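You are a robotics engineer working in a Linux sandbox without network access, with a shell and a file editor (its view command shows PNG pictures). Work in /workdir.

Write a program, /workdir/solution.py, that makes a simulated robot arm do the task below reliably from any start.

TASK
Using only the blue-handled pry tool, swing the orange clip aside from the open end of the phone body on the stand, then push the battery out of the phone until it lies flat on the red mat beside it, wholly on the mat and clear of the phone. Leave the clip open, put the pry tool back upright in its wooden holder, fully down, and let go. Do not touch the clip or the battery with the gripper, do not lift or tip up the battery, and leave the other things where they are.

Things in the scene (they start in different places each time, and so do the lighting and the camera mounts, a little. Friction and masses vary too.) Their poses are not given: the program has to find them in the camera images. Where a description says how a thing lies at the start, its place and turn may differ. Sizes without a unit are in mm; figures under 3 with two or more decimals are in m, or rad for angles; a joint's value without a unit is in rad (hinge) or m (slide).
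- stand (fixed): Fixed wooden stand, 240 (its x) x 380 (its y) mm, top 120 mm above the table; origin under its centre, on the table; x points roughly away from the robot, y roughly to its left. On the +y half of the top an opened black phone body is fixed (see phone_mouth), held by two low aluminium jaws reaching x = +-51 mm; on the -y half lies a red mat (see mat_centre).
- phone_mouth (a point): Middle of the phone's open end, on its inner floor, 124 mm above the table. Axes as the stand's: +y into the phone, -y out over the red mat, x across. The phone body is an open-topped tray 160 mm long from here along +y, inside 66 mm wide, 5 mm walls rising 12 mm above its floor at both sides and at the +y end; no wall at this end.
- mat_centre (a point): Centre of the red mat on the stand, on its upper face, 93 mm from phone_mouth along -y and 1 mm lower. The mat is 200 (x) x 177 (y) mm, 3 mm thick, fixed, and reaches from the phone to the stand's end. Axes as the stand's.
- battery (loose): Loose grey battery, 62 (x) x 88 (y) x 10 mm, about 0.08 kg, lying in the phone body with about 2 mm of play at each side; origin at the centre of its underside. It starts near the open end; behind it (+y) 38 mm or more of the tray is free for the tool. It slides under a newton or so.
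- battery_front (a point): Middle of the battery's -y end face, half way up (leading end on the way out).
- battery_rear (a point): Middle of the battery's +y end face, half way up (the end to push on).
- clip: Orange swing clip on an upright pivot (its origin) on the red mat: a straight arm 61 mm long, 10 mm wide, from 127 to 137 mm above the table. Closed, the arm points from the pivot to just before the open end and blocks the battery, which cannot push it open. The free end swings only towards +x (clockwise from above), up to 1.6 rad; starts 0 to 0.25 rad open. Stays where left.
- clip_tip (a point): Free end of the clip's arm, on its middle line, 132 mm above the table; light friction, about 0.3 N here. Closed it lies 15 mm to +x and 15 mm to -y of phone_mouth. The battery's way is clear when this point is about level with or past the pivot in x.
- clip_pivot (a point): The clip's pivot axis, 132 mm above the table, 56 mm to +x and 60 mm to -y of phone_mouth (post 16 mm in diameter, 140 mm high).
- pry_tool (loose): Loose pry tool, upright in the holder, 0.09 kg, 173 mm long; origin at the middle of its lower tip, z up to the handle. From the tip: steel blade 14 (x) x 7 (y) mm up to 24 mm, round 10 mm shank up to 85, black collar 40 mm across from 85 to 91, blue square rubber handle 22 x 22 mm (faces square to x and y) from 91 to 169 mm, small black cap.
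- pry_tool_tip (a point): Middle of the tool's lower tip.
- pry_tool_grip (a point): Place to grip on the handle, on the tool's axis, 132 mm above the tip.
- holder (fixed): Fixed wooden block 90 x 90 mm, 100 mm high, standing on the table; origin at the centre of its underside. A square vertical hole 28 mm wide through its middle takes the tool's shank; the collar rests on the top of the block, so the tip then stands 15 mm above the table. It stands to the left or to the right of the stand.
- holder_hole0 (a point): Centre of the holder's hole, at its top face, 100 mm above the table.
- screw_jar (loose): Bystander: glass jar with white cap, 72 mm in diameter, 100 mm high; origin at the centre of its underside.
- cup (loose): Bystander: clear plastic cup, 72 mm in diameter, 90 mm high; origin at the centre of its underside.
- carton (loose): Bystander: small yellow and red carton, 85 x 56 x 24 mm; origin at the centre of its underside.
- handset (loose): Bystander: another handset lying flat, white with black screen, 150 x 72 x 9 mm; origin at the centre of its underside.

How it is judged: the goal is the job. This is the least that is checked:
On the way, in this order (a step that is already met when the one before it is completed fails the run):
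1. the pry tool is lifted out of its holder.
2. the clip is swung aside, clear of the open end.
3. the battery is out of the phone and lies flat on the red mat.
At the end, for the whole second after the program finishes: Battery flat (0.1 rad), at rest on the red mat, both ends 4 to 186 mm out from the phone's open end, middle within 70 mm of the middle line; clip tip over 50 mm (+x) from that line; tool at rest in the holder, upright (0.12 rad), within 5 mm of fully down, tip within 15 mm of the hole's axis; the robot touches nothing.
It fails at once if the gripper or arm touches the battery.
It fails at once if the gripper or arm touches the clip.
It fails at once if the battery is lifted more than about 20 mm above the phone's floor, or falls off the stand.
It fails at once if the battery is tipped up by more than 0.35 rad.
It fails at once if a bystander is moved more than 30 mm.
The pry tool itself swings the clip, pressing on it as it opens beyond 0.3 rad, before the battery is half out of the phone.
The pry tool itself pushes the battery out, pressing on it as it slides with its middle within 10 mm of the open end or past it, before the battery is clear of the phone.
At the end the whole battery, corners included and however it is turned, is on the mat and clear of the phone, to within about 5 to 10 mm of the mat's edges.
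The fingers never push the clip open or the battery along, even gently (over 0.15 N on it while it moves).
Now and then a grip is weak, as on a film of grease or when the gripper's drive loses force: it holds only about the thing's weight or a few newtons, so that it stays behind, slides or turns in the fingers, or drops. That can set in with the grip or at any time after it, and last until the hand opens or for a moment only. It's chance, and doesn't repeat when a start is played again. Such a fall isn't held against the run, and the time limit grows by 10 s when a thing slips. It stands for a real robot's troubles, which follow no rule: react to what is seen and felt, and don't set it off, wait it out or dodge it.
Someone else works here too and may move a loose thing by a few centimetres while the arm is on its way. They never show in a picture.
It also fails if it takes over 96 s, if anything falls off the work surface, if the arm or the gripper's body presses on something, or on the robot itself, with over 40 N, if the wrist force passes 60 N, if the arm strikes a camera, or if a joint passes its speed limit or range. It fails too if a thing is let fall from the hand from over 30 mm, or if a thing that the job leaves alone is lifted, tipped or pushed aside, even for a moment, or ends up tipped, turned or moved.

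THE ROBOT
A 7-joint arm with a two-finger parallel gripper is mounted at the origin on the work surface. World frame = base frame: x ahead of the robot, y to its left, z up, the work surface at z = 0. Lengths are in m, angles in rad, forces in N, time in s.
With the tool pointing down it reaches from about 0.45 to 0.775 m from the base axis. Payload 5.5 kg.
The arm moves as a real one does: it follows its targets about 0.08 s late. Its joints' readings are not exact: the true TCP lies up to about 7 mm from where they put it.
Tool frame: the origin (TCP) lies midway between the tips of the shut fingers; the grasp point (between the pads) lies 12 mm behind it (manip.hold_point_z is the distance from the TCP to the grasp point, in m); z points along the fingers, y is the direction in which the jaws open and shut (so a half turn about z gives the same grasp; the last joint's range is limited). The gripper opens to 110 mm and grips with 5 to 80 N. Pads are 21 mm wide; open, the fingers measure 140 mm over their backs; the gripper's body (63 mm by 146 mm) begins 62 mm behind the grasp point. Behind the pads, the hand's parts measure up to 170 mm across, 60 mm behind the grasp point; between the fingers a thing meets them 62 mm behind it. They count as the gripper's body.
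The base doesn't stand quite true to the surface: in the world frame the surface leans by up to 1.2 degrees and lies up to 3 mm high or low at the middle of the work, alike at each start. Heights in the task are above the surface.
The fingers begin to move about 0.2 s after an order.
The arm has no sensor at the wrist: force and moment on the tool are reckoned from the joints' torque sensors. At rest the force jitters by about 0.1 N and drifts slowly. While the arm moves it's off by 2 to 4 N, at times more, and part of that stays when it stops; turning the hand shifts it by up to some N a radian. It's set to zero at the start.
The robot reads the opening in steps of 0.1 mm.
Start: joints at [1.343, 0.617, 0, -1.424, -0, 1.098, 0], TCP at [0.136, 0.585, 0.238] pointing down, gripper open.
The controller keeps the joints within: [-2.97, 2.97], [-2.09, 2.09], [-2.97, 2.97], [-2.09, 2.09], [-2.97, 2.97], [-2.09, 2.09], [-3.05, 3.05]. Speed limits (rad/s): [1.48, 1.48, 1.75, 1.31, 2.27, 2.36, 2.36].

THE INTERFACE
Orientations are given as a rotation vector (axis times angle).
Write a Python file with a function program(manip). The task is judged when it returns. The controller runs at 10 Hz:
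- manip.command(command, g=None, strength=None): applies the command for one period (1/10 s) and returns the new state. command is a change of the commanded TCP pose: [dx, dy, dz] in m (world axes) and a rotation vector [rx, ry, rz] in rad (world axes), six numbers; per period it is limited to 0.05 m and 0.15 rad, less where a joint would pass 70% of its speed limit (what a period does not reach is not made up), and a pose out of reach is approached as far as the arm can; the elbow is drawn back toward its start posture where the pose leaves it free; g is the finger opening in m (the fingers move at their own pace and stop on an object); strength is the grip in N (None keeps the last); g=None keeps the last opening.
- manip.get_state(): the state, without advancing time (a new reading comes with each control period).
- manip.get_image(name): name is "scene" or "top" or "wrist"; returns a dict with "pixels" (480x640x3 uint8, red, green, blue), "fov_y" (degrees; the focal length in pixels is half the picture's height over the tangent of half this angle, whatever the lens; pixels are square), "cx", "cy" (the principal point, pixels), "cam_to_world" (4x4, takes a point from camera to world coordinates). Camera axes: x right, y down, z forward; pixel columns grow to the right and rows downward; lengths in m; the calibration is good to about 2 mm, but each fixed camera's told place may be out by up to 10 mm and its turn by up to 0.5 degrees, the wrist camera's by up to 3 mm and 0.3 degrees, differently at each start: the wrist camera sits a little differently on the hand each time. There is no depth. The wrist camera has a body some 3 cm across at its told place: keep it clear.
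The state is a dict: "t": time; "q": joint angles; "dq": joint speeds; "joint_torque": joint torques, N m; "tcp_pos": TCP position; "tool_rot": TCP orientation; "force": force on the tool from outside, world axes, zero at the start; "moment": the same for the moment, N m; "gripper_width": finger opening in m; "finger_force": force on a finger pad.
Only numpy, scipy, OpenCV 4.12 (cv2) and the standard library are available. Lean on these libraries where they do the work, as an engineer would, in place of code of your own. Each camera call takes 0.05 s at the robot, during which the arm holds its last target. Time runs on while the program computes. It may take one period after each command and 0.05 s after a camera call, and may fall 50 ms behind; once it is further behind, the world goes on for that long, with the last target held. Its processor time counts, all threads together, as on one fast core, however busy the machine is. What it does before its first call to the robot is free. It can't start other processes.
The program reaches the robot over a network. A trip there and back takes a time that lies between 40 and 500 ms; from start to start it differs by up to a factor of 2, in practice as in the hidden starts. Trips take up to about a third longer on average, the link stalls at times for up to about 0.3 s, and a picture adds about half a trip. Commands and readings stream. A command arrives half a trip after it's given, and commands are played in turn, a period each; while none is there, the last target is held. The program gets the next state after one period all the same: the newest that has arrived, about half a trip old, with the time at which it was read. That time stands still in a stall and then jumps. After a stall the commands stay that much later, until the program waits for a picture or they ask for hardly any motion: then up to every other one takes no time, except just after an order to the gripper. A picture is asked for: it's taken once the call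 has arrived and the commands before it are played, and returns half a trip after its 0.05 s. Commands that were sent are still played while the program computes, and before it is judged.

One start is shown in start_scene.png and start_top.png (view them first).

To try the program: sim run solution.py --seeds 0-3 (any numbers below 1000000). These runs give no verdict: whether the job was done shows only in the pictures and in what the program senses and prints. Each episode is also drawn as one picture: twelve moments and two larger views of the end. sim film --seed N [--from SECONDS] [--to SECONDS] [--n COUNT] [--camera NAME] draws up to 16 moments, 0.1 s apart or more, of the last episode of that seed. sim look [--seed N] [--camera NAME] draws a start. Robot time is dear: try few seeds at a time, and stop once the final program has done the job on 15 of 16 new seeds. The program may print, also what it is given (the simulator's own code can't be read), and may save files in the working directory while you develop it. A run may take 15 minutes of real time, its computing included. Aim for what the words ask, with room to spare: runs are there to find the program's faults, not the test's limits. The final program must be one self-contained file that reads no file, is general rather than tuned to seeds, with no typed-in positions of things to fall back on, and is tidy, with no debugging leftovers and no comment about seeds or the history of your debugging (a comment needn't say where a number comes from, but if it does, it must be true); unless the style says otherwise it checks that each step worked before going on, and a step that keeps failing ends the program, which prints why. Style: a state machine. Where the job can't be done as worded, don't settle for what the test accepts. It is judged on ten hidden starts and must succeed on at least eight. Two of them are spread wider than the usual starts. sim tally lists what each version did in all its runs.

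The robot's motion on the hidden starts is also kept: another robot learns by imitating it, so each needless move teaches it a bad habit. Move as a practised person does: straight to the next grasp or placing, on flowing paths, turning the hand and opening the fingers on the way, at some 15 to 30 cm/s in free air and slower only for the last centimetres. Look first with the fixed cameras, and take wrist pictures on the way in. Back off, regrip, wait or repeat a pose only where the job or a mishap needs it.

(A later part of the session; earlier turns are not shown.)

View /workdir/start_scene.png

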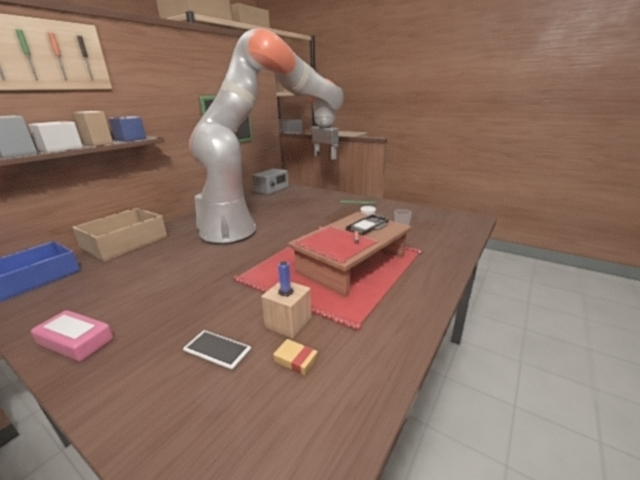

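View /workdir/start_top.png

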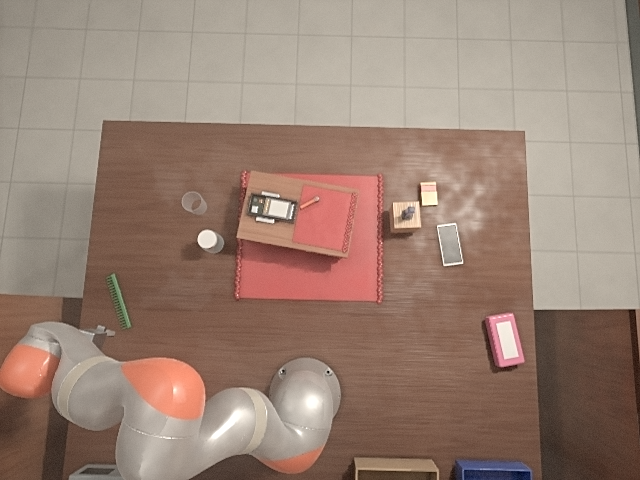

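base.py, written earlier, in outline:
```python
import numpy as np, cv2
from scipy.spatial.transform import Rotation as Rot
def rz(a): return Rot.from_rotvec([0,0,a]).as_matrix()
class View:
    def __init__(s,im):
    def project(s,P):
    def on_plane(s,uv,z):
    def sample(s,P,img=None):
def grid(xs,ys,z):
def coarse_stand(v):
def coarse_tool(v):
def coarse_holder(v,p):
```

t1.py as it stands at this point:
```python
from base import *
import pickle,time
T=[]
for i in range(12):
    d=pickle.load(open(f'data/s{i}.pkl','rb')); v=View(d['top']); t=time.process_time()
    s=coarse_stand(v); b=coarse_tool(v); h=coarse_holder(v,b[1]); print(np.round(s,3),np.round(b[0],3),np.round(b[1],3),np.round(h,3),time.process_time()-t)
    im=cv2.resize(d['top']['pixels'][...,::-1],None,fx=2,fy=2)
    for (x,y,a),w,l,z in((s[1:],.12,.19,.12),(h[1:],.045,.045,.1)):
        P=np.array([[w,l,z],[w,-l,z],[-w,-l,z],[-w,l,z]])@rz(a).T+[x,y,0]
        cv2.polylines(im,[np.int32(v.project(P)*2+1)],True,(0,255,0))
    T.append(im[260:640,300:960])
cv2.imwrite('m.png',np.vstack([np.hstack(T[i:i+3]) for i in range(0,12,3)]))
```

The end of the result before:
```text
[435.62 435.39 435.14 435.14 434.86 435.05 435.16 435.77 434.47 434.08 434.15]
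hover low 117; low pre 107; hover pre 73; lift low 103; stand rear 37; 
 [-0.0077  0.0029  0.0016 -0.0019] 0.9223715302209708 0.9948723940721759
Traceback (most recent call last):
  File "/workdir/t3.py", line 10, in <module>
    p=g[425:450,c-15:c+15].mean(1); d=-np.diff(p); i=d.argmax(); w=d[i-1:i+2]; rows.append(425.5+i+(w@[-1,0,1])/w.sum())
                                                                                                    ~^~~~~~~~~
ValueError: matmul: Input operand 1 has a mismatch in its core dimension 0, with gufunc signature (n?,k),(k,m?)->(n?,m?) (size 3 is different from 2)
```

```bash
cd /workdir; cat > t4.py <<'E'
from base import *
import pickle,glob
np.set_printoptions(suppress=True,precision=0,linewidth=200)
f=sorted(glob.glob('data/run_*'))[1]
s,h,log=pickle.load(open(f,'rb')); L={t:im['pixels'] for t,im,st in log}
im=L['stand'].astype(float)
print(im[58:72,300:330].mean(1).T); print(im[24:38,300:310].mean(1).T); print(im[340:343,252:268].mean(0).T); print(im[342:356,470:480].mean(1).T)
a=cv2.resize(L['stand'][90:290,0:400,::-1],None,fx=4,fy=4,interpolation=cv2.INTER_CUBIC)
b=cv2.resize(L['lift'][200:450,240:440,::-1],None,fx=4,fy=4,interpolation=cv2.INTER_CUBIC)
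s,h,log=pickle.load(open(sorted(glob.glob('data/run_*'))[0],'rb')); L={t:im['pixels'] for t,im,st in log}
c=cv2.resize(L['stand'][190:440,240:440,::-1],None,fx=4,fy=4,interpolation=cv2.INTER_CUBIC)
cv2.imwrite('m.png',np.vstack([a,np.hstack([b,c])]))
E
python3 t4.py
```

View /workdir/m.png

```text
[[184. 182. 180. 173. 171. 141.  89.  82. 168. 202. 206. 207. 208. 207.]
 [136. 135. 133. 128. 127.  96.  38.  18.  87. 105.  98.  93.  91.  90.]
 [106. 106. 105. 101. 102.  75.  22.   6.  81. 102.  96.  92.  90.  90.]]
[[122. 121. 122. 123. 123. 120. 118. 107. 113. 134. 170. 185. 191. 193.]
 [ 56.  55.  56.  57.  58.  58.  61.  56.  66.  88. 124. 138. 142. 143.]
 [ 55.  54.  55.  56.  56.  54.  53.  43.  48.  65.  97. 108. 110. 111.]]
[[200. 200. 196. 196. 193. 190. 229. 140. 104. 112. 117. 119. 120. 121. 122. 123.]
 [151. 151. 148. 150. 151. 153. 197. 112.  77.  84.  86.  87.  85.  84.  84.  84.]
 [122. 123. 120. 124. 127. 134. 182. 100.  67.  75.  78.  78.  76.  75.  75.  75.]]
[[211. 211. 211. 213. 212. 212. 212. 210. 208. 202. 198. 195. 182. 173.]
 [ 88.  88.  88.  89.  89.  88.  88.  88.  89.  91. 100. 112. 113. 114.]
 [ 87.  87.  87.  88.  88.  87.  87.  86.  86.  84.  88.  94.  89.  86.]]
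```

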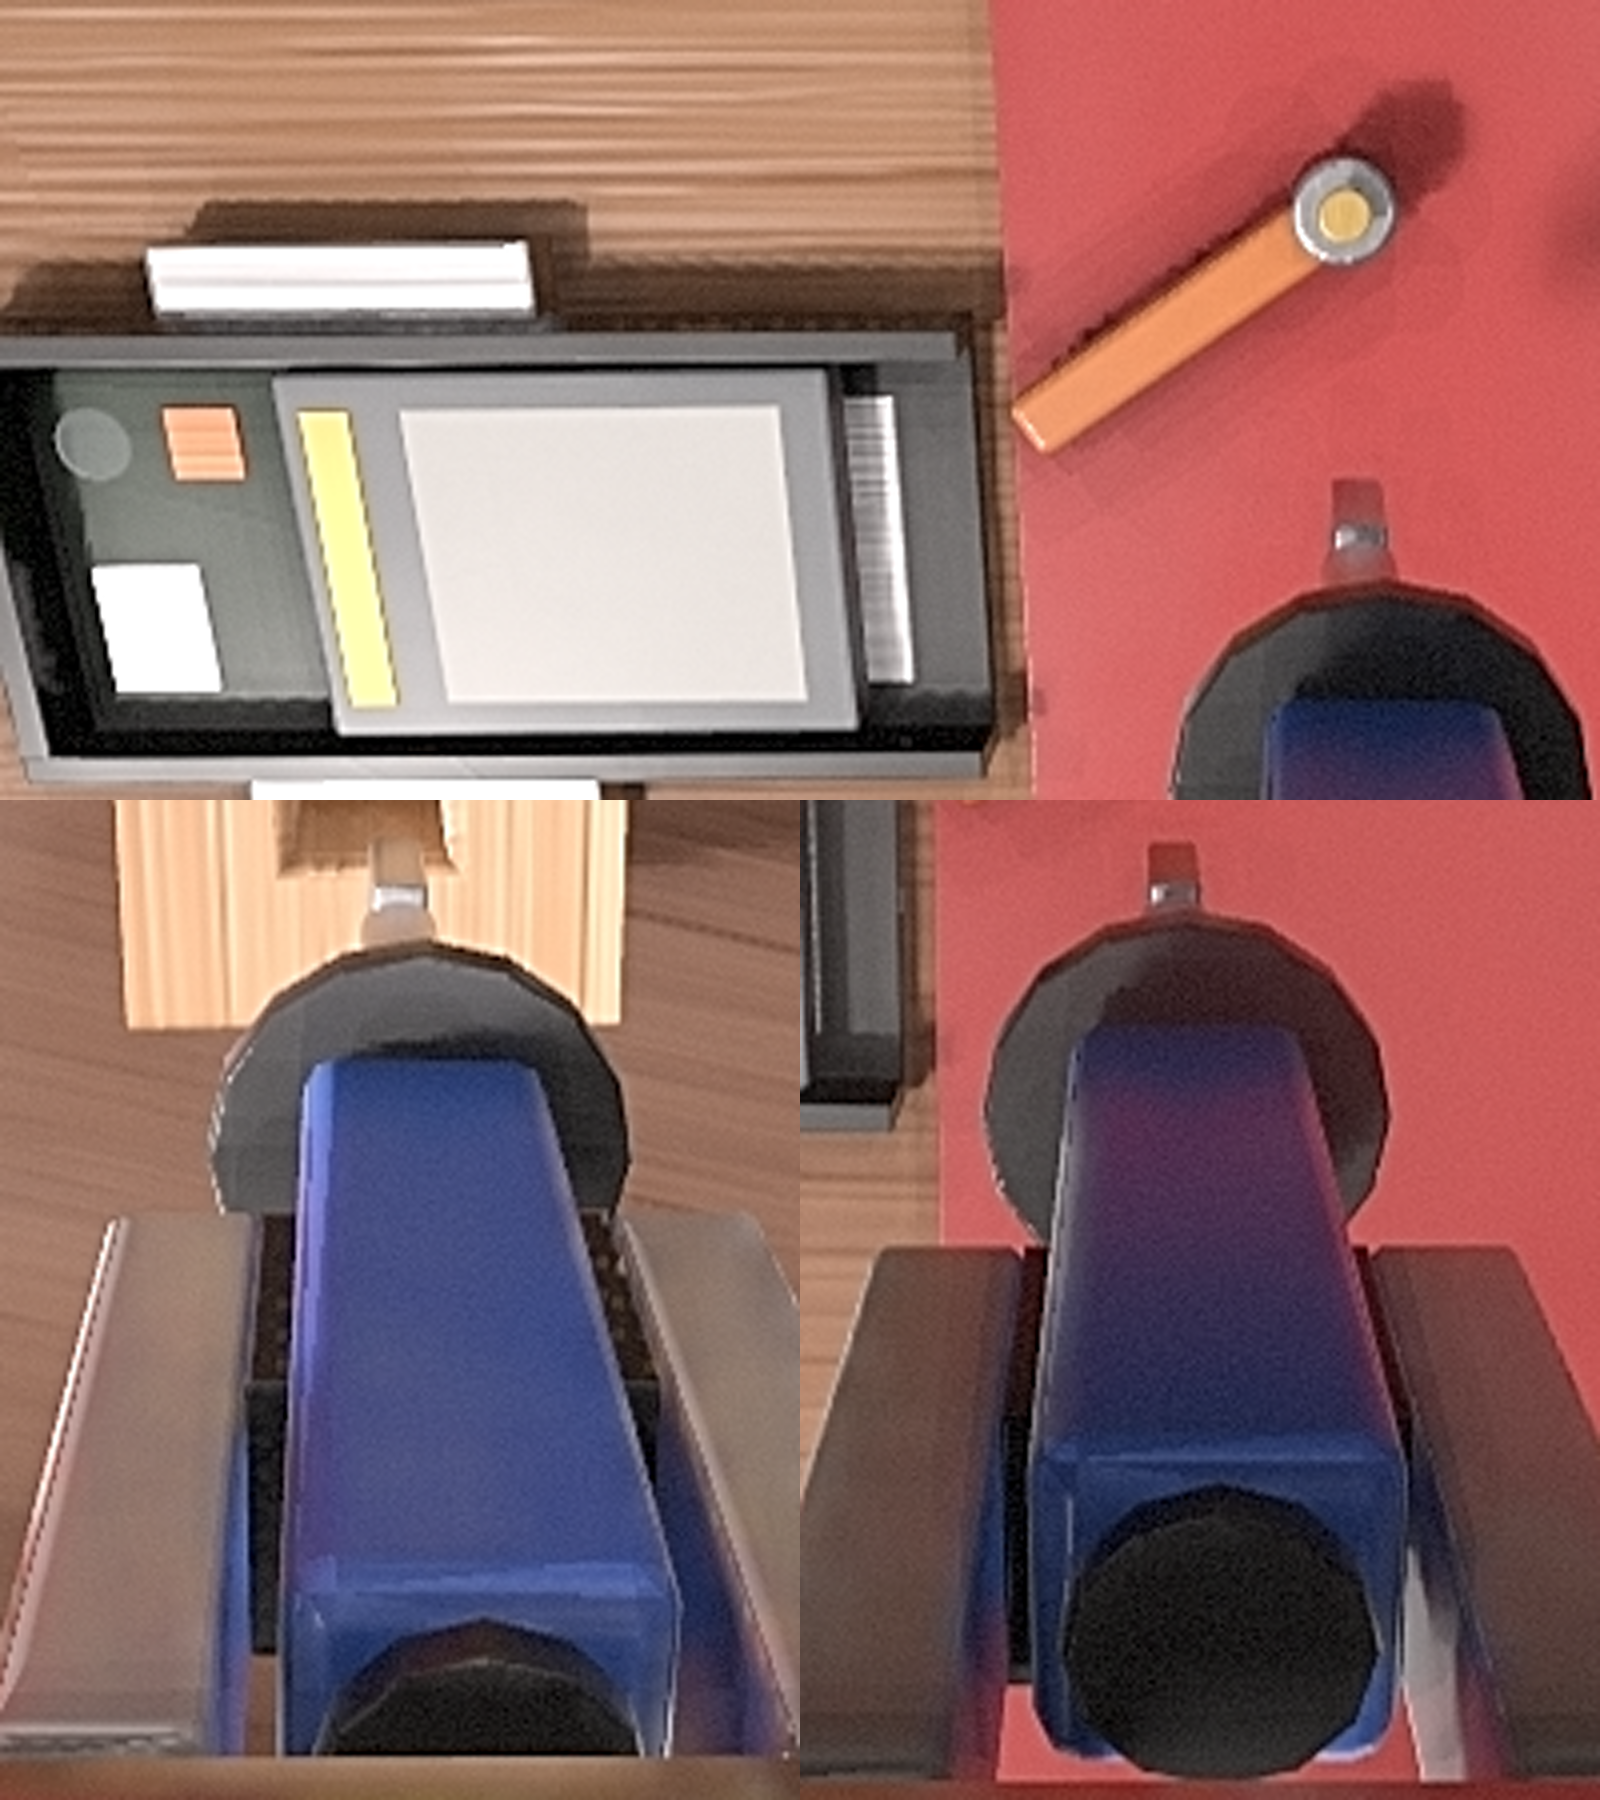

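```bash
cd /workdir; cat > p1.py <<'E'
"""Swing the clip aside and push the battery out of the phone with the pry tool.

The top camera gives the rough layout. The wrist camera then fits outlines of the
known shapes to its pictures: holder, stand, clip, battery, and the tool in the
fingers. Poses are 4x4 matrices; lengths are in m.
"""
import itertools

import cv2
import numpy as np
from scipy.optimize import least_squares
from scipy.spatial.transform import Rotation, Slerp

# ---------------------------------------------------------------- geometry


def pose(x=0.0, y=0.0, z=0.0, yaw=0.0, pitch=0.0, roll=0.0):
    """A pose, or a stack of poses if any argument is an array."""
    values = np.stack(np.broadcast_arrays(x, y, z, yaw, pitch, roll), -1).astype(float)
    T = np.zeros(values.shape[:-1] + (4, 4))
    T[..., :3, :3] = Rotation.from_euler("ZYX", values[..., 3:]).as_matrix()
    T[..., :3, 3] = values[..., :3]
    T[..., 3, 3] = 1.0
    return T


def apply(T, points):
    """Points taken through a pose; a stack of poses gives a stack of point sets."""
    shift = T[:3, 3] if T.ndim == 2 else T[:, None, :3, 3]
    return np.asarray(points, float) @ np.swapaxes(T[..., :3, :3], -1, -2) + shift


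def yaw_of(T):
    return np.arctan2(T[1, 0], T[0, 0])


def box(xs, ys, zs):
    return np.array(list(itertools.product(xs, ys, zs)), float)


def cylinder(radius, zs):
    turn = np.linspace(0, 2 * np.pi, 24, endpoint=False)
    return np.array([(radius * np.cos(a), radius * np.sin(a), z) for a in turn for z in zs])


def span(half, step):
    return np.arange(-round(half / step), round(half / step) + 1) * step


def combinations(*axes):
    """Every combination of the values on the axes, one row each."""
    return np.stack(np.meshgrid(*axes, indexing="ij"), -1).reshape(-1, len(axes))


# Stand frame: origin at the phone's mouth.
MOUTH_HEIGHT = 0.124
TRAY_LENGTH = 0.160
STAND_TOP = box((-0.12, 0.12), (-0.1815, 0.1985), (-0.004,))
MAT = box((-0.1, 0.1), (-0.1815, -0.0045), (-0.004, -0.001))
PHONE = box((-0.038, 0.038), (0.0, 0.165), (-0.004, 0.012))

# Clip frame: origin on the pivot, x along the arm.
CLIP_PIVOT = np.array([0.056, -0.060])
CLIP_SHUT = np.arctan2(0.045, -0.041)
CLIP_LENGTH, CLIP_HALF_WIDTH = 0.061, 0.005
CLIP_ARM = box((0.0, CLIP_LENGTH), (-CLIP_HALF_WIDTH, CLIP_HALF_WIDTH), (0.003, 0.013))

# Battery frame: origin under its centre.
BATTERY_HALF_LENGTH = 0.044
BATTERY_TOP = box((-0.031, 0.031), (-0.044, 0.044), (0.010,))
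BATTERY_LABEL = box((-0.025, 0.025), (-0.037, 0.025), (0.0103,))
BATTERY_STRIPE = box((-0.025, 0.025), (0.033, 0.041), (0.0103,))

# Holder frame: origin at the top of the hole.
HOLDER_HEIGHT = 0.100
HOLDER_TOP = box((-0.045, 0.045), (-0.045, 0.045), (0.0,))

# Tool frame: origin at the tip.
COLLAR_HEIGHT, GRIP_HEIGHT, HANDLE_WIDTH = 0.085, 0.132, 0.022
BLADE_HALF = np.array([0.007, 0.0035])
SHANK = box((-0.007, 0.007), (-0.005, 0.005), (0.0, COLLAR_HEIGHT))
COLLAR = cylinder(0.0198, (COLLAR_HEIGHT, 0.091))
HANDLE = np.vstack([box((-0.011, 0.011), (-0.0098, 0.0098), (0.091, 0.169)),
                    box((-0.0098, 0.0098), (-0.011, 0.011), (0.091, 0.169))])
CAP = cylinder(0.0088, (0.169, 0.173))

# Hand frame: origin at the TCP.
HAND_BODY = box((-0.0315, 0.0315), (-0.073, 0.073), (-0.074,))

# ---------------------------------------------------------------- vision

# Weights on red, green and blue that are higher inside an outline than outside.
LIGHT = np.array([0.0, 1.0, 0.0])
RED = np.array([1.0, -2.0, 1.0]) * 0.6
BLUE = np.array([0.0, -1.0, 1.0])
DARK = np.array([-0.7, -0.3, 0.0])
MIN_CONTRAST = 0.05


class View:
    """A calibrated picture, with a mask of what the hand and its load hide."""

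    def __init__(self, image):
        self.rgb = cv2.GaussianBlur(image["pixels"].astype(np.float32), (0, 0), 0.7)
        self.focal = self.rgb.shape[0] / 2 / np.tan(np.radians(image["fov_y"]) / 2)
        self.centre = np.array([image["cx"], image["cy"]])
        self.camera = np.array(image["cam_to_world"], float)
        self.from_world = np.linalg.inv(self.camera)
        self.clear = np.zeros(self.rgb.shape[:2], np.uint8)
        self.clear[4:-4, 4:-4] = 1
        self.hand = None

    def project(self, T, points):
        local = apply(self.from_world @ T, points)
        return local[..., :2] / np.maximum(local[..., 2:], 1e-3) * self.focal + self.centre

    def colours(self, pixels, image=None):
        """Colours at a 2-D array of pixel positions."""
        image = self.rgb if image is None else image
        return cv2.remap(image, pixels.astype(np.float32), None, cv2.INTER_LINEAR)

    def sees(self, pixels):
        return self.colours(pixels, self.clear) > 0

    def hide(self, T, shape):
        hull = cv2.convexHull(self.project(T, shape).round().astype(np.int32))
        cv2.fillConvexPoly(self.clear, hull, 0)
        cv2.polylines(self.clear, [hull], True, 0, 13)


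def outline(view, T, shape, colour, keep=None, spacing=7.0):
    """Samples on the silhouette of a convex shape, in the shape's frame.

    Each row holds a point, the direction of its edge, the direction to the inside
    (across the line of sight) and the colour weights.
    """
    pixels = view.project(T, shape)
    corners = cv2.convexHull(pixels.astype(np.float32), returnPoints=False).ravel()
    ring = np.append(corners, corners[0])
    run = np.append(0, np.cumsum(np.linalg.norm(np.diff(pixels[ring], axis=0), axis=1)))
    at = np.linspace(0, run[-1], int(np.clip(run[-1] / spacing, 12, 300)), endpoint=False) + 0.01
    side = np.searchsorted(run, at) - 1
    along = shape[ring[side + 1]] - shape[ring[side]]
    points = shape[ring[side]] + along * ((at - run[side]) / np.diff(run)[side])[:, None]
    along /= np.linalg.norm(along, axis=1, keepdims=True)
    inward = np.cross(along, points - apply(np.linalg.inv(T), view.camera[:3, 3]))
    inward *= np.sign(((shape.mean(0) - points) * inward).sum(1, keepdims=True))
    inward /= np.linalg.norm(inward, axis=1, keepdims=True) + 1e-12
    rows = np.stack([points, along, inward, np.broadcast_to(colour, points.shape)], 1)
    return rows if keep is None else rows[keep(*points.T)]


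def edge_score(view, poses, edges, reach):
    """For each pose, how well the picture shows the edges: 0 not at all, 1 all clearly."""
    points, _, inward, colour = edges.transpose(1, 0, 2)
    poses = poses.reshape(-1, 4, 4)
    inner, outer = (view.project(poses, points + s * reach * inward) for s in (1, -1))
    a, b = view.colours(inner), view.colours(outer)
    contrast = np.einsum("kni,ni->kn", a - b, colour) / ((a + b) @ np.full(3, 1 / 6) + 10)
    seen = view.sees(inner) & view.sees(outer)
    total = (np.clip(contrast / 0.25, -0.5, 1) * seen).sum(1)
    return total / np.maximum(seen.sum(1), 0.5 * len(points))


def find_edges(view, T, edges, reach):
    """Look across each sample for its edge: (points, pixels found, pixel normals)."""
    points, along, inward, colour = edges.transpose(1, 0, 2)
    pixels = view.project(T, points)
    tangent = view.project(T, points + 1e-4 * along) - pixels
    tangent /= np.linalg.norm(tangent, axis=1, keepdims=True) + 1e-12
    normal = tangent[:, ::-1] * (1, -1)
    normal *= np.sign(((view.project(T, points + 1e-4 * inward) - pixels) * normal).sum(1))[:, None]
    steps = span(reach + 1, 0.5)
    line = pixels[:, None] + steps[:, None] * normal[:, None]
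    profile = sum(view.colours(line + d * tangent[:, None]) for d in (-1.5, 0, 1.5)) / 3
    level = np.einsum("nsi,ni->ns", profile, colour)
    rise = (level[:, 4:] - level[:, :-4]) / (profile.mean((1, 2))[:, None] + 10)
    peak = rise.argmax(1)
    inner = np.clip(peak, 1, rise.shape[1] - 2)
    a, b, c = (rise[np.arange(len(rise)), inner + k] for k in (-1, 0, 1))
    offset = steps[inner + 2] + 0.25 * (a - c) / np.minimum(a - 2 * b + c, -1e-6)
    good = (peak == inner) & (b > MIN_CONTRAST) & view.sees(line).all(1)
    return points[good], (pixels + offset[:, None] * normal)[good], normal[good]


def refine(parts, start, spread, prior=None, reaches=(7, 4, 3)):
    """Fit parameters to the pictures' edges.

    parts: (view, model, place) triples, where place(parameters) is the pose of a thing
    and model(view, pose) its edges. spread: how far each parameter may lie from prior.
    """
    x = np.array(start, float)
    prior = x.copy() if prior is None else np.asarray(prior, float)
    spread = np.asarray(spread, float)
    for reach in reaches:
        found = [find_edges(view, place(x), model(view, place(x)), reach)
                 for view, model, place in parts]
        soft = reach / 4

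        def residuals(x):
            miss = np.concatenate([((view.project(place(x), points) - pixels) * normal).sum(1)
                                   for (view, _, place), (points, pixels, normal)
                                   in zip(parts, found)])
            robust = np.sign(miss) * soft * np.sqrt(np.log1p((miss / soft) ** 2))
            return np.concatenate([robust, (x - prior) / spread])

        x = least_squares(residuals, x, x_scale=spread, max_nfev=6, ftol=1e-3).x
    return x


def stand_edges(view, T):
    return np.vstack([
        outline(view, T, MAT, RED, lambda x, y, z: (y > -0.16) & ((abs(x) > 0.045) | (x < -0.02))),
        outline(view, T, STAND_TOP, LIGHT, lambda x, y, z: y > -0.17, spacing=14),
        outline(view, T, PHONE, DARK, lambda x, y, z: (z > 0.0119) & (y > 0.003))])


def battery_edges(view, T):
    return np.vstack([outline(view, T, BATTERY_LABEL, LIGHT, spacing=5),
                      outline(view, T, BATTERY_STRIPE, -BLUE, spacing=10)])


def clip_edges(view, T):
    return outline(view, T, CLIP_ARM, -BLUE, lambda x, y, z: x > 0.012, spacing=4)


def holder_edges(view, T):
    return outline(view, T, HOLDER_TOP, LIGHT, spacing=min(6, 2.5 / view.camera[2, 3]))


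def tool_edges(view, T):
    collar = outline(view, T, COLLAR, DARK, spacing=5)
    handle = cv2.convexHull(view.project(T, HANDLE).astype(np.float32))
    free = [cv2.pointPolygonTest(handle, tuple(p), True) < -5
            for p in view.project(T, collar[:, 0])]
    return np.vstack([collar[free], outline(view, T, HANDLE, BLUE),
                      outline(view, T, CAP, -BLUE, spacing=5)])


def best_of(view, model, place, candidates, reach):
    """The row of candidate parameters whose pose fits the picture best, and its score."""
    edges = model(view, place(np.median(candidates, axis=0)))
    scores = edge_score(view, place(candidates.T), edges, reach)
    return candidates[scores.argmax()], scores.max()


def score_of(view, model, T):
    return edge_score(view, T, model(view, T), 0.0015)[0]


def plan_view(view, T, xs, ys, image):
    """The picture resampled on a grid in the xy plane of a pose."""
    pixels = view.project(T, combinations(xs, ys, [0.0]))
    return view.colours(pixels.reshape(len(xs), len(ys), 2), image)


def rough_stand(top):
    """Stand pose from the top camera, by its pattern of red mat, wood and black phone."""
    step = 0.005
    redness = (top.rgb[..., 0] - top.rgb[..., 1]) / (top.rgb.sum(-1) + 20)
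    x, y = np.meshgrid(span(0.115, step), span(0.175, step), indexing="ij")
    pattern = np.float32((abs(x) < 0.1) & (y < -0.004)) - ((abs(x) < 0.038) & (y > 0) & (y < 0.165))
    xs, ys = span(0.4, step), span(0.55, step)
    best, stand = 0.7, None
    for yaw in span(0.8, 0.04):
        frame = pose(0.6, 0.0, MOUTH_HEIGHT, yaw)
        match = cv2.matchTemplate(plan_view(top, frame, xs, ys, redness), pattern,
                                  cv2.TM_CCOEFF_NORMED)
        _, score, _, (j, i) = cv2.minMaxLoc(match)
        if score > best:
            best, stand = score, frame @ pose(xs[i + x.shape[0] // 2], ys[j + x.shape[1] // 2])
    return stand


def blue_spots(top, height, count):
    """The bluest small spots within the arm's reach, taken to lie at the given height."""
    step = 0.004
    xs, ys = np.arange(0.05, 0.9, step), span(0.8, step)
    blue = (top.rgb[..., 2] - top.rgb[..., 0]) / (top.rgb.sum(-1) + 20)
    blue = plan_view(top, pose(z=height), xs, ys, blue)
    blue = cv2.GaussianBlur(blue, (0, 0), 1.5) - 0.5 * cv2.GaussianBlur(blue, (0, 0), 6)
    radius = np.hypot(xs[:, None], ys)
    peaks = (blue == cv2.dilate(blue, np.ones((15, 15)))) & (radius > 0.33) & (radius < 0.87)
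    order = np.argsort(-blue[peaks])[:count]
    return [(xs[i], ys[j]) for i, j in np.argwhere(peaks)[order]]


def rough_holder(top):
    """Holder pose from the top camera: a light square around a dark, bluish spot."""
    def model(view, T):
        return np.vstack([holder_edges(view, T),
                          outline(view, T, np.vstack([COLLAR, HANDLE]) - (0, 0, COLLAR_HEIGHT),
                                  DARK, spacing=2.5)])

    def near(x, y):
        return best_of(top, model, lambda p: pose(p[0], p[1], HOLDER_HEIGHT, p[2]),
                       combinations(x + span(0.015, 0.003), y + span(0.015, 0.003),
                                    span(0.77, 0.07)), 0.0035)

    (x, y, yaw), score = max((near(*spot) for spot in blue_spots(top, 0.145, 6)),
                             key=lambda found: found[1])
    if score < 0.5:
        return None
    x, y, yaw = refine([(top, holder_edges, lambda p: pose(p[0], p[1], HOLDER_HEIGHT, p[2]))],
                       (x, y, yaw), (0.003, 0.003, 0.1), reaches=(2, 2))
    return pose(x, y, HOLDER_HEIGHT, yaw)


def fit_fixture(views, model, guess, slack, extra=()):
    """Pose of a fixed thing from wrist pictures, the last of which is searched around guess."""
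    def place(p):
        return pose(*guess[:3, 3]) @ pose(p[0], p[1], p[2], yaw_of(guess) + p[3], *p[4:6])

    start, _ = best_of(views[-1], model, place,
                       combinations(span(slack, 0.004), span(slack, 0.004), [0.0],
                                    span(2 * slack, 0.04), [0.0], [0.0]), 0.004)
    parts = [(view, model, place) for view in views]
    T = place(refine(parts, start, (0.01, 0.01, 0.01, 0.05, 0.006, 0.006), reaches=(10, 6, 3, 3)))
    return T, score_of(views[-1], model, T)
E
cat > t5.py <<'E'
from p1 import *
import pickle,glob,time
np.set_printoptions(suppress=True,precision=4,linewidth=160)
def par(T): return np.r_[T[:3,3],Rotation.from_matrix(T[:3,:3]).as_euler('ZYX')]
for i in range(12):
    d=pickle.load(open(f'data/s{i}.pkl','rb')); v=View(d['top']); t=time.process_time()
    s=rough_stand(v);t1=time.process_time(); h=rough_holder(v); print(par(s)[:4],par(h)[:4],np.round(blue_spots(v,.145,2),2).ravel(),round(t1-t,2),round(time.process_time()-t1,2))
def draw(v,items,k=1.5):
    im=cv2.resize(v.rgb[...,::-1].astype(np.uint8),None,fx=k,fy=k); im[cv2.resize(v.clear,None,fx=k,fy=k)==0]//=2
    for model,T in items:
        P,u,n=find_edges(v,T,model(v,T),3); q=v.project(T,P); r=((q-u)*n).sum(1)
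        for a,b,c in zip((q+.5)*k-.5,n,r): cv2.line(im,np.int32(a),np.int32(a-10*b*c),(0,255,0)); cv2.circle(im,np.int32(a),1,(255,255,0))
    return im
out=[]
for k,f in enumerate(sorted(glob.glob('data/run_*'))[:2]):
    s,h,log=pickle.load(open(f,'rb')); V={}
    for t,im,st in log:
        v=V[t]=View(im); H=np.eye(4); H[:3,:3]=Rotation.from_rotvec(st['tool_rot']).as_matrix(); H[:3,3]=st['tcp_pos']; v.hand=H
        if t in('top','top2','scene'): continue
        w=st['gripper_width']/2
        v.hide(H,np.vstack([HAND_BODY,box((.06,),(-.1,.1),(-.074,))]))
        for sg in(1,-1): v.hide(H,box((-.011,.011),(sg*w,sg*(w+.017)),(0,-.074)))
        if t in('grip','stand','rear','lift'):
            for sh in(SHANK,COLLAR,HANDLE): v.hide(H@pose(z=.12,roll=np.pi),sh)
    G=pose(h[1],h[2],.1,h[3])
    for tags in(['hover'],['low'],['grip'],['lift'],['hover','grip'],['hover','pre','lift']):
        t0=time.process_time();T,sc=fit_fixture([V[t] for t in tags],holder_edges,G,.024); print(tags,par(T),round(sc,2),round(time.process_time()-t0,3))
    out+=[draw(V['grip'],[(holder_edges,T)])]
    G=pose(s[1],s[2],.124,s[3])
    for tags in(['stand'],['rear'],['stand','rear']):
        t0=time.process_time();T,sc=fit_fixture([V[t] for t in tags],stand_edges,G,.024); print(tags,par(T),round(sc,2),round(time.process_time()-t0,3))
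    B=[]
    for t in('stand','rear'):
        pl=lambda p:T@pose(p[0],p[1],p[2],p[3])
        b,sc=best_of(V[t],battery_edges,pl,combinations([0],np.arange(0,.12,.002),[0],[0]),.003)
        b=refine([(V[t],battery_edges,pl)],b,(.01,.01,.01,.1)); print(t,b,sc); out.append(draw(V[t],[(stand_edges,T),(battery_edges,pl(b))]))
    print('both',refine([(V[t],battery_edges,pl) for t in('stand','rear')],b,(.01,.01,.01,.1)))
cv2.imwrite('m.png',np.vstack([np.hstack(out[i::3]) for i in range(3)]))
E
python3 t5.py
```

View /workdir/m.png

```text
[0.596  0.0451 0.124  0.2   ] [ 0.507   0.3873  0.1    -0.1148] [0.51 0.39 0.61 0.07] 0.07 0.4
[ 0.5177  0.0218  0.124  -0.2   ] [ 0.4537 -0.3822  0.1     0.2478] [ 0.45 -0.38  0.05  0.76] 0.17 0.39
[ 0.5583 -0.0388  0.124  -0.16  ] [ 0.5882 -0.3641  0.1    -0.0452] [ 0.59 -0.36  0.05  0.47] 0.16 0.36
[0.4693 0.0148 0.124  0.04  ] [ 0.5713 -0.3769  0.1    -0.0498] [ 0.57 -0.37  0.07  0.42] 0.14 0.35
[ 0.4734  0.0002  0.124  -0.16  ] [ 0.4086  0.4027  0.1    -0.0529] [0.41 0.4  0.49 0.02] 0.14 0.36
[ 0.6151 -0.0421  0.124  -0.12  ] [ 0.4447  0.3948  0.1    -0.0491] [0.45 0.4  0.05 0.75] 0.17 0.37
[ 0.5942 -0.0198  0.124  -0.04  ] [ 0.3328  0.418   0.1    -0.3348] [0.33 0.42 0.05 0.54] 0.15 0.37
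[ 0.5569  0.0606  0.124  -0.12  ] [ 0.475   0.4221  0.1    -0.1659] [0.48 0.43 0.23 0.56] 0.14 0.39
[ 0.4976 -0.0275  0.124   0.12  ] [ 0.3684  0.4429  0.1    -0.2231] [0.37 0.44 0.23 0.56] 0.15 0.38
[ 0.6203 -0.0429  0.124   0.12  ] [ 0.4526 -0.3596  0.1    -0.3497] [ 0.45 -0.36  0.05  0.55] 0.14 0.39
[ 0.566  -0.0312  0.124  -0.12  ] [ 0.412  -0.3425  0.1     0.0529] [ 0.41 -0.34  0.57  0.11] 0.14 0.37
[ 0.6049 -0.001   0.124  -0.2   ] [ 0.3312 -0.4253  0.1     0.1142] [ 0.33 -0.42  0.59  0.02] 0.14 0.37
['hover'] [ 0.5143  0.383   0.0974 -0.1191 -0.0048 -0.0014] 0.99 0.047
['low'] [ 0.5145  0.3827  0.0977 -0.1188 -0.0071 -0.0008] 0.9 0.032
['grip'] [ 0.5149  0.3823  0.0981 -0.1201 -0.005   0.0007] 0.96 0.031
['lift'] [ 0.5143  0.383   0.0984 -0.1187 -0.0019 -0.0002] 1.0 0.021
['hover', 'grip'] [ 0.5148  0.3825  0.0982 -0.1214 -0.0006 -0.0026] 0.97 0.037
['hover', 'pre', 'lift'] [ 0.5147  0.3827  0.0982 -0.1228 -0.0017 -0.0054] 1.0 0.038
['stand'] [ 0.604   0.0371  0.1135  0.185  -0.003  -0.0115] 0.86 0.046
['rear'] [ 0.6024  0.0335  0.1214  0.1746 -0.0071  0.0042] 0.63 0.041
['stand', 'rear'] [ 0.6034  0.0354  0.1247  0.1856 -0.0158 -0.0173] 0.6 0.057
stand [-0.0011  0.0614 -0.0028 -0.0044] 0.9837635931613756
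rear [-0.0016  0.0585 -0.0064 -0.0079] 0.9711340917907328
both [-0.      0.0593  0.0014 -0.0054]
['hover'] [ 0.4552 -0.3811  0.1035  0.2487 -0.0041 -0.001 ] 0.93 0.022
['low'] [ 0.4553 -0.3816  0.1035  0.2483 -0.0072 -0.0015] 0.89 0.023
['grip'] [ 0.4553 -0.3821  0.1038  0.2484 -0.005  -0.0008] 0.99 0.026
['lift'] [ 0.455  -0.381   0.1043  0.2489 -0.0018 -0.0007] 0.99 0.021
['hover', 'grip'] [ 0.4553 -0.382   0.1037  0.2477 -0.0094 -0.0037] 0.99 0.039
['hover', 'pre', 'lift'] [ 0.455  -0.3813  0.103   0.2463 -0.0022 -0.0028] 0.98 0.053
['stand'] [ 0.5165  0.0286  0.1133 -0.1891  0.0033 -0.0012] 1.0 0.046
['rear'] [ 0.5143  0.0211  0.111  -0.191  -0.0043  0.0036] 0.7 0.044
['stand', 'rear'] [ 0.516   0.026   0.1134 -0.1892  0.0147 -0.0002] 0.55 0.063
stand [0.009  0.0542 0.0356 0.0078] 0.7113822856840163
rear [ 0.0034  0.0658  0.0014 -0.0007] 0.7350217781073756
both [ 0.0026  0.0646 -0.0033  0.0026]
```

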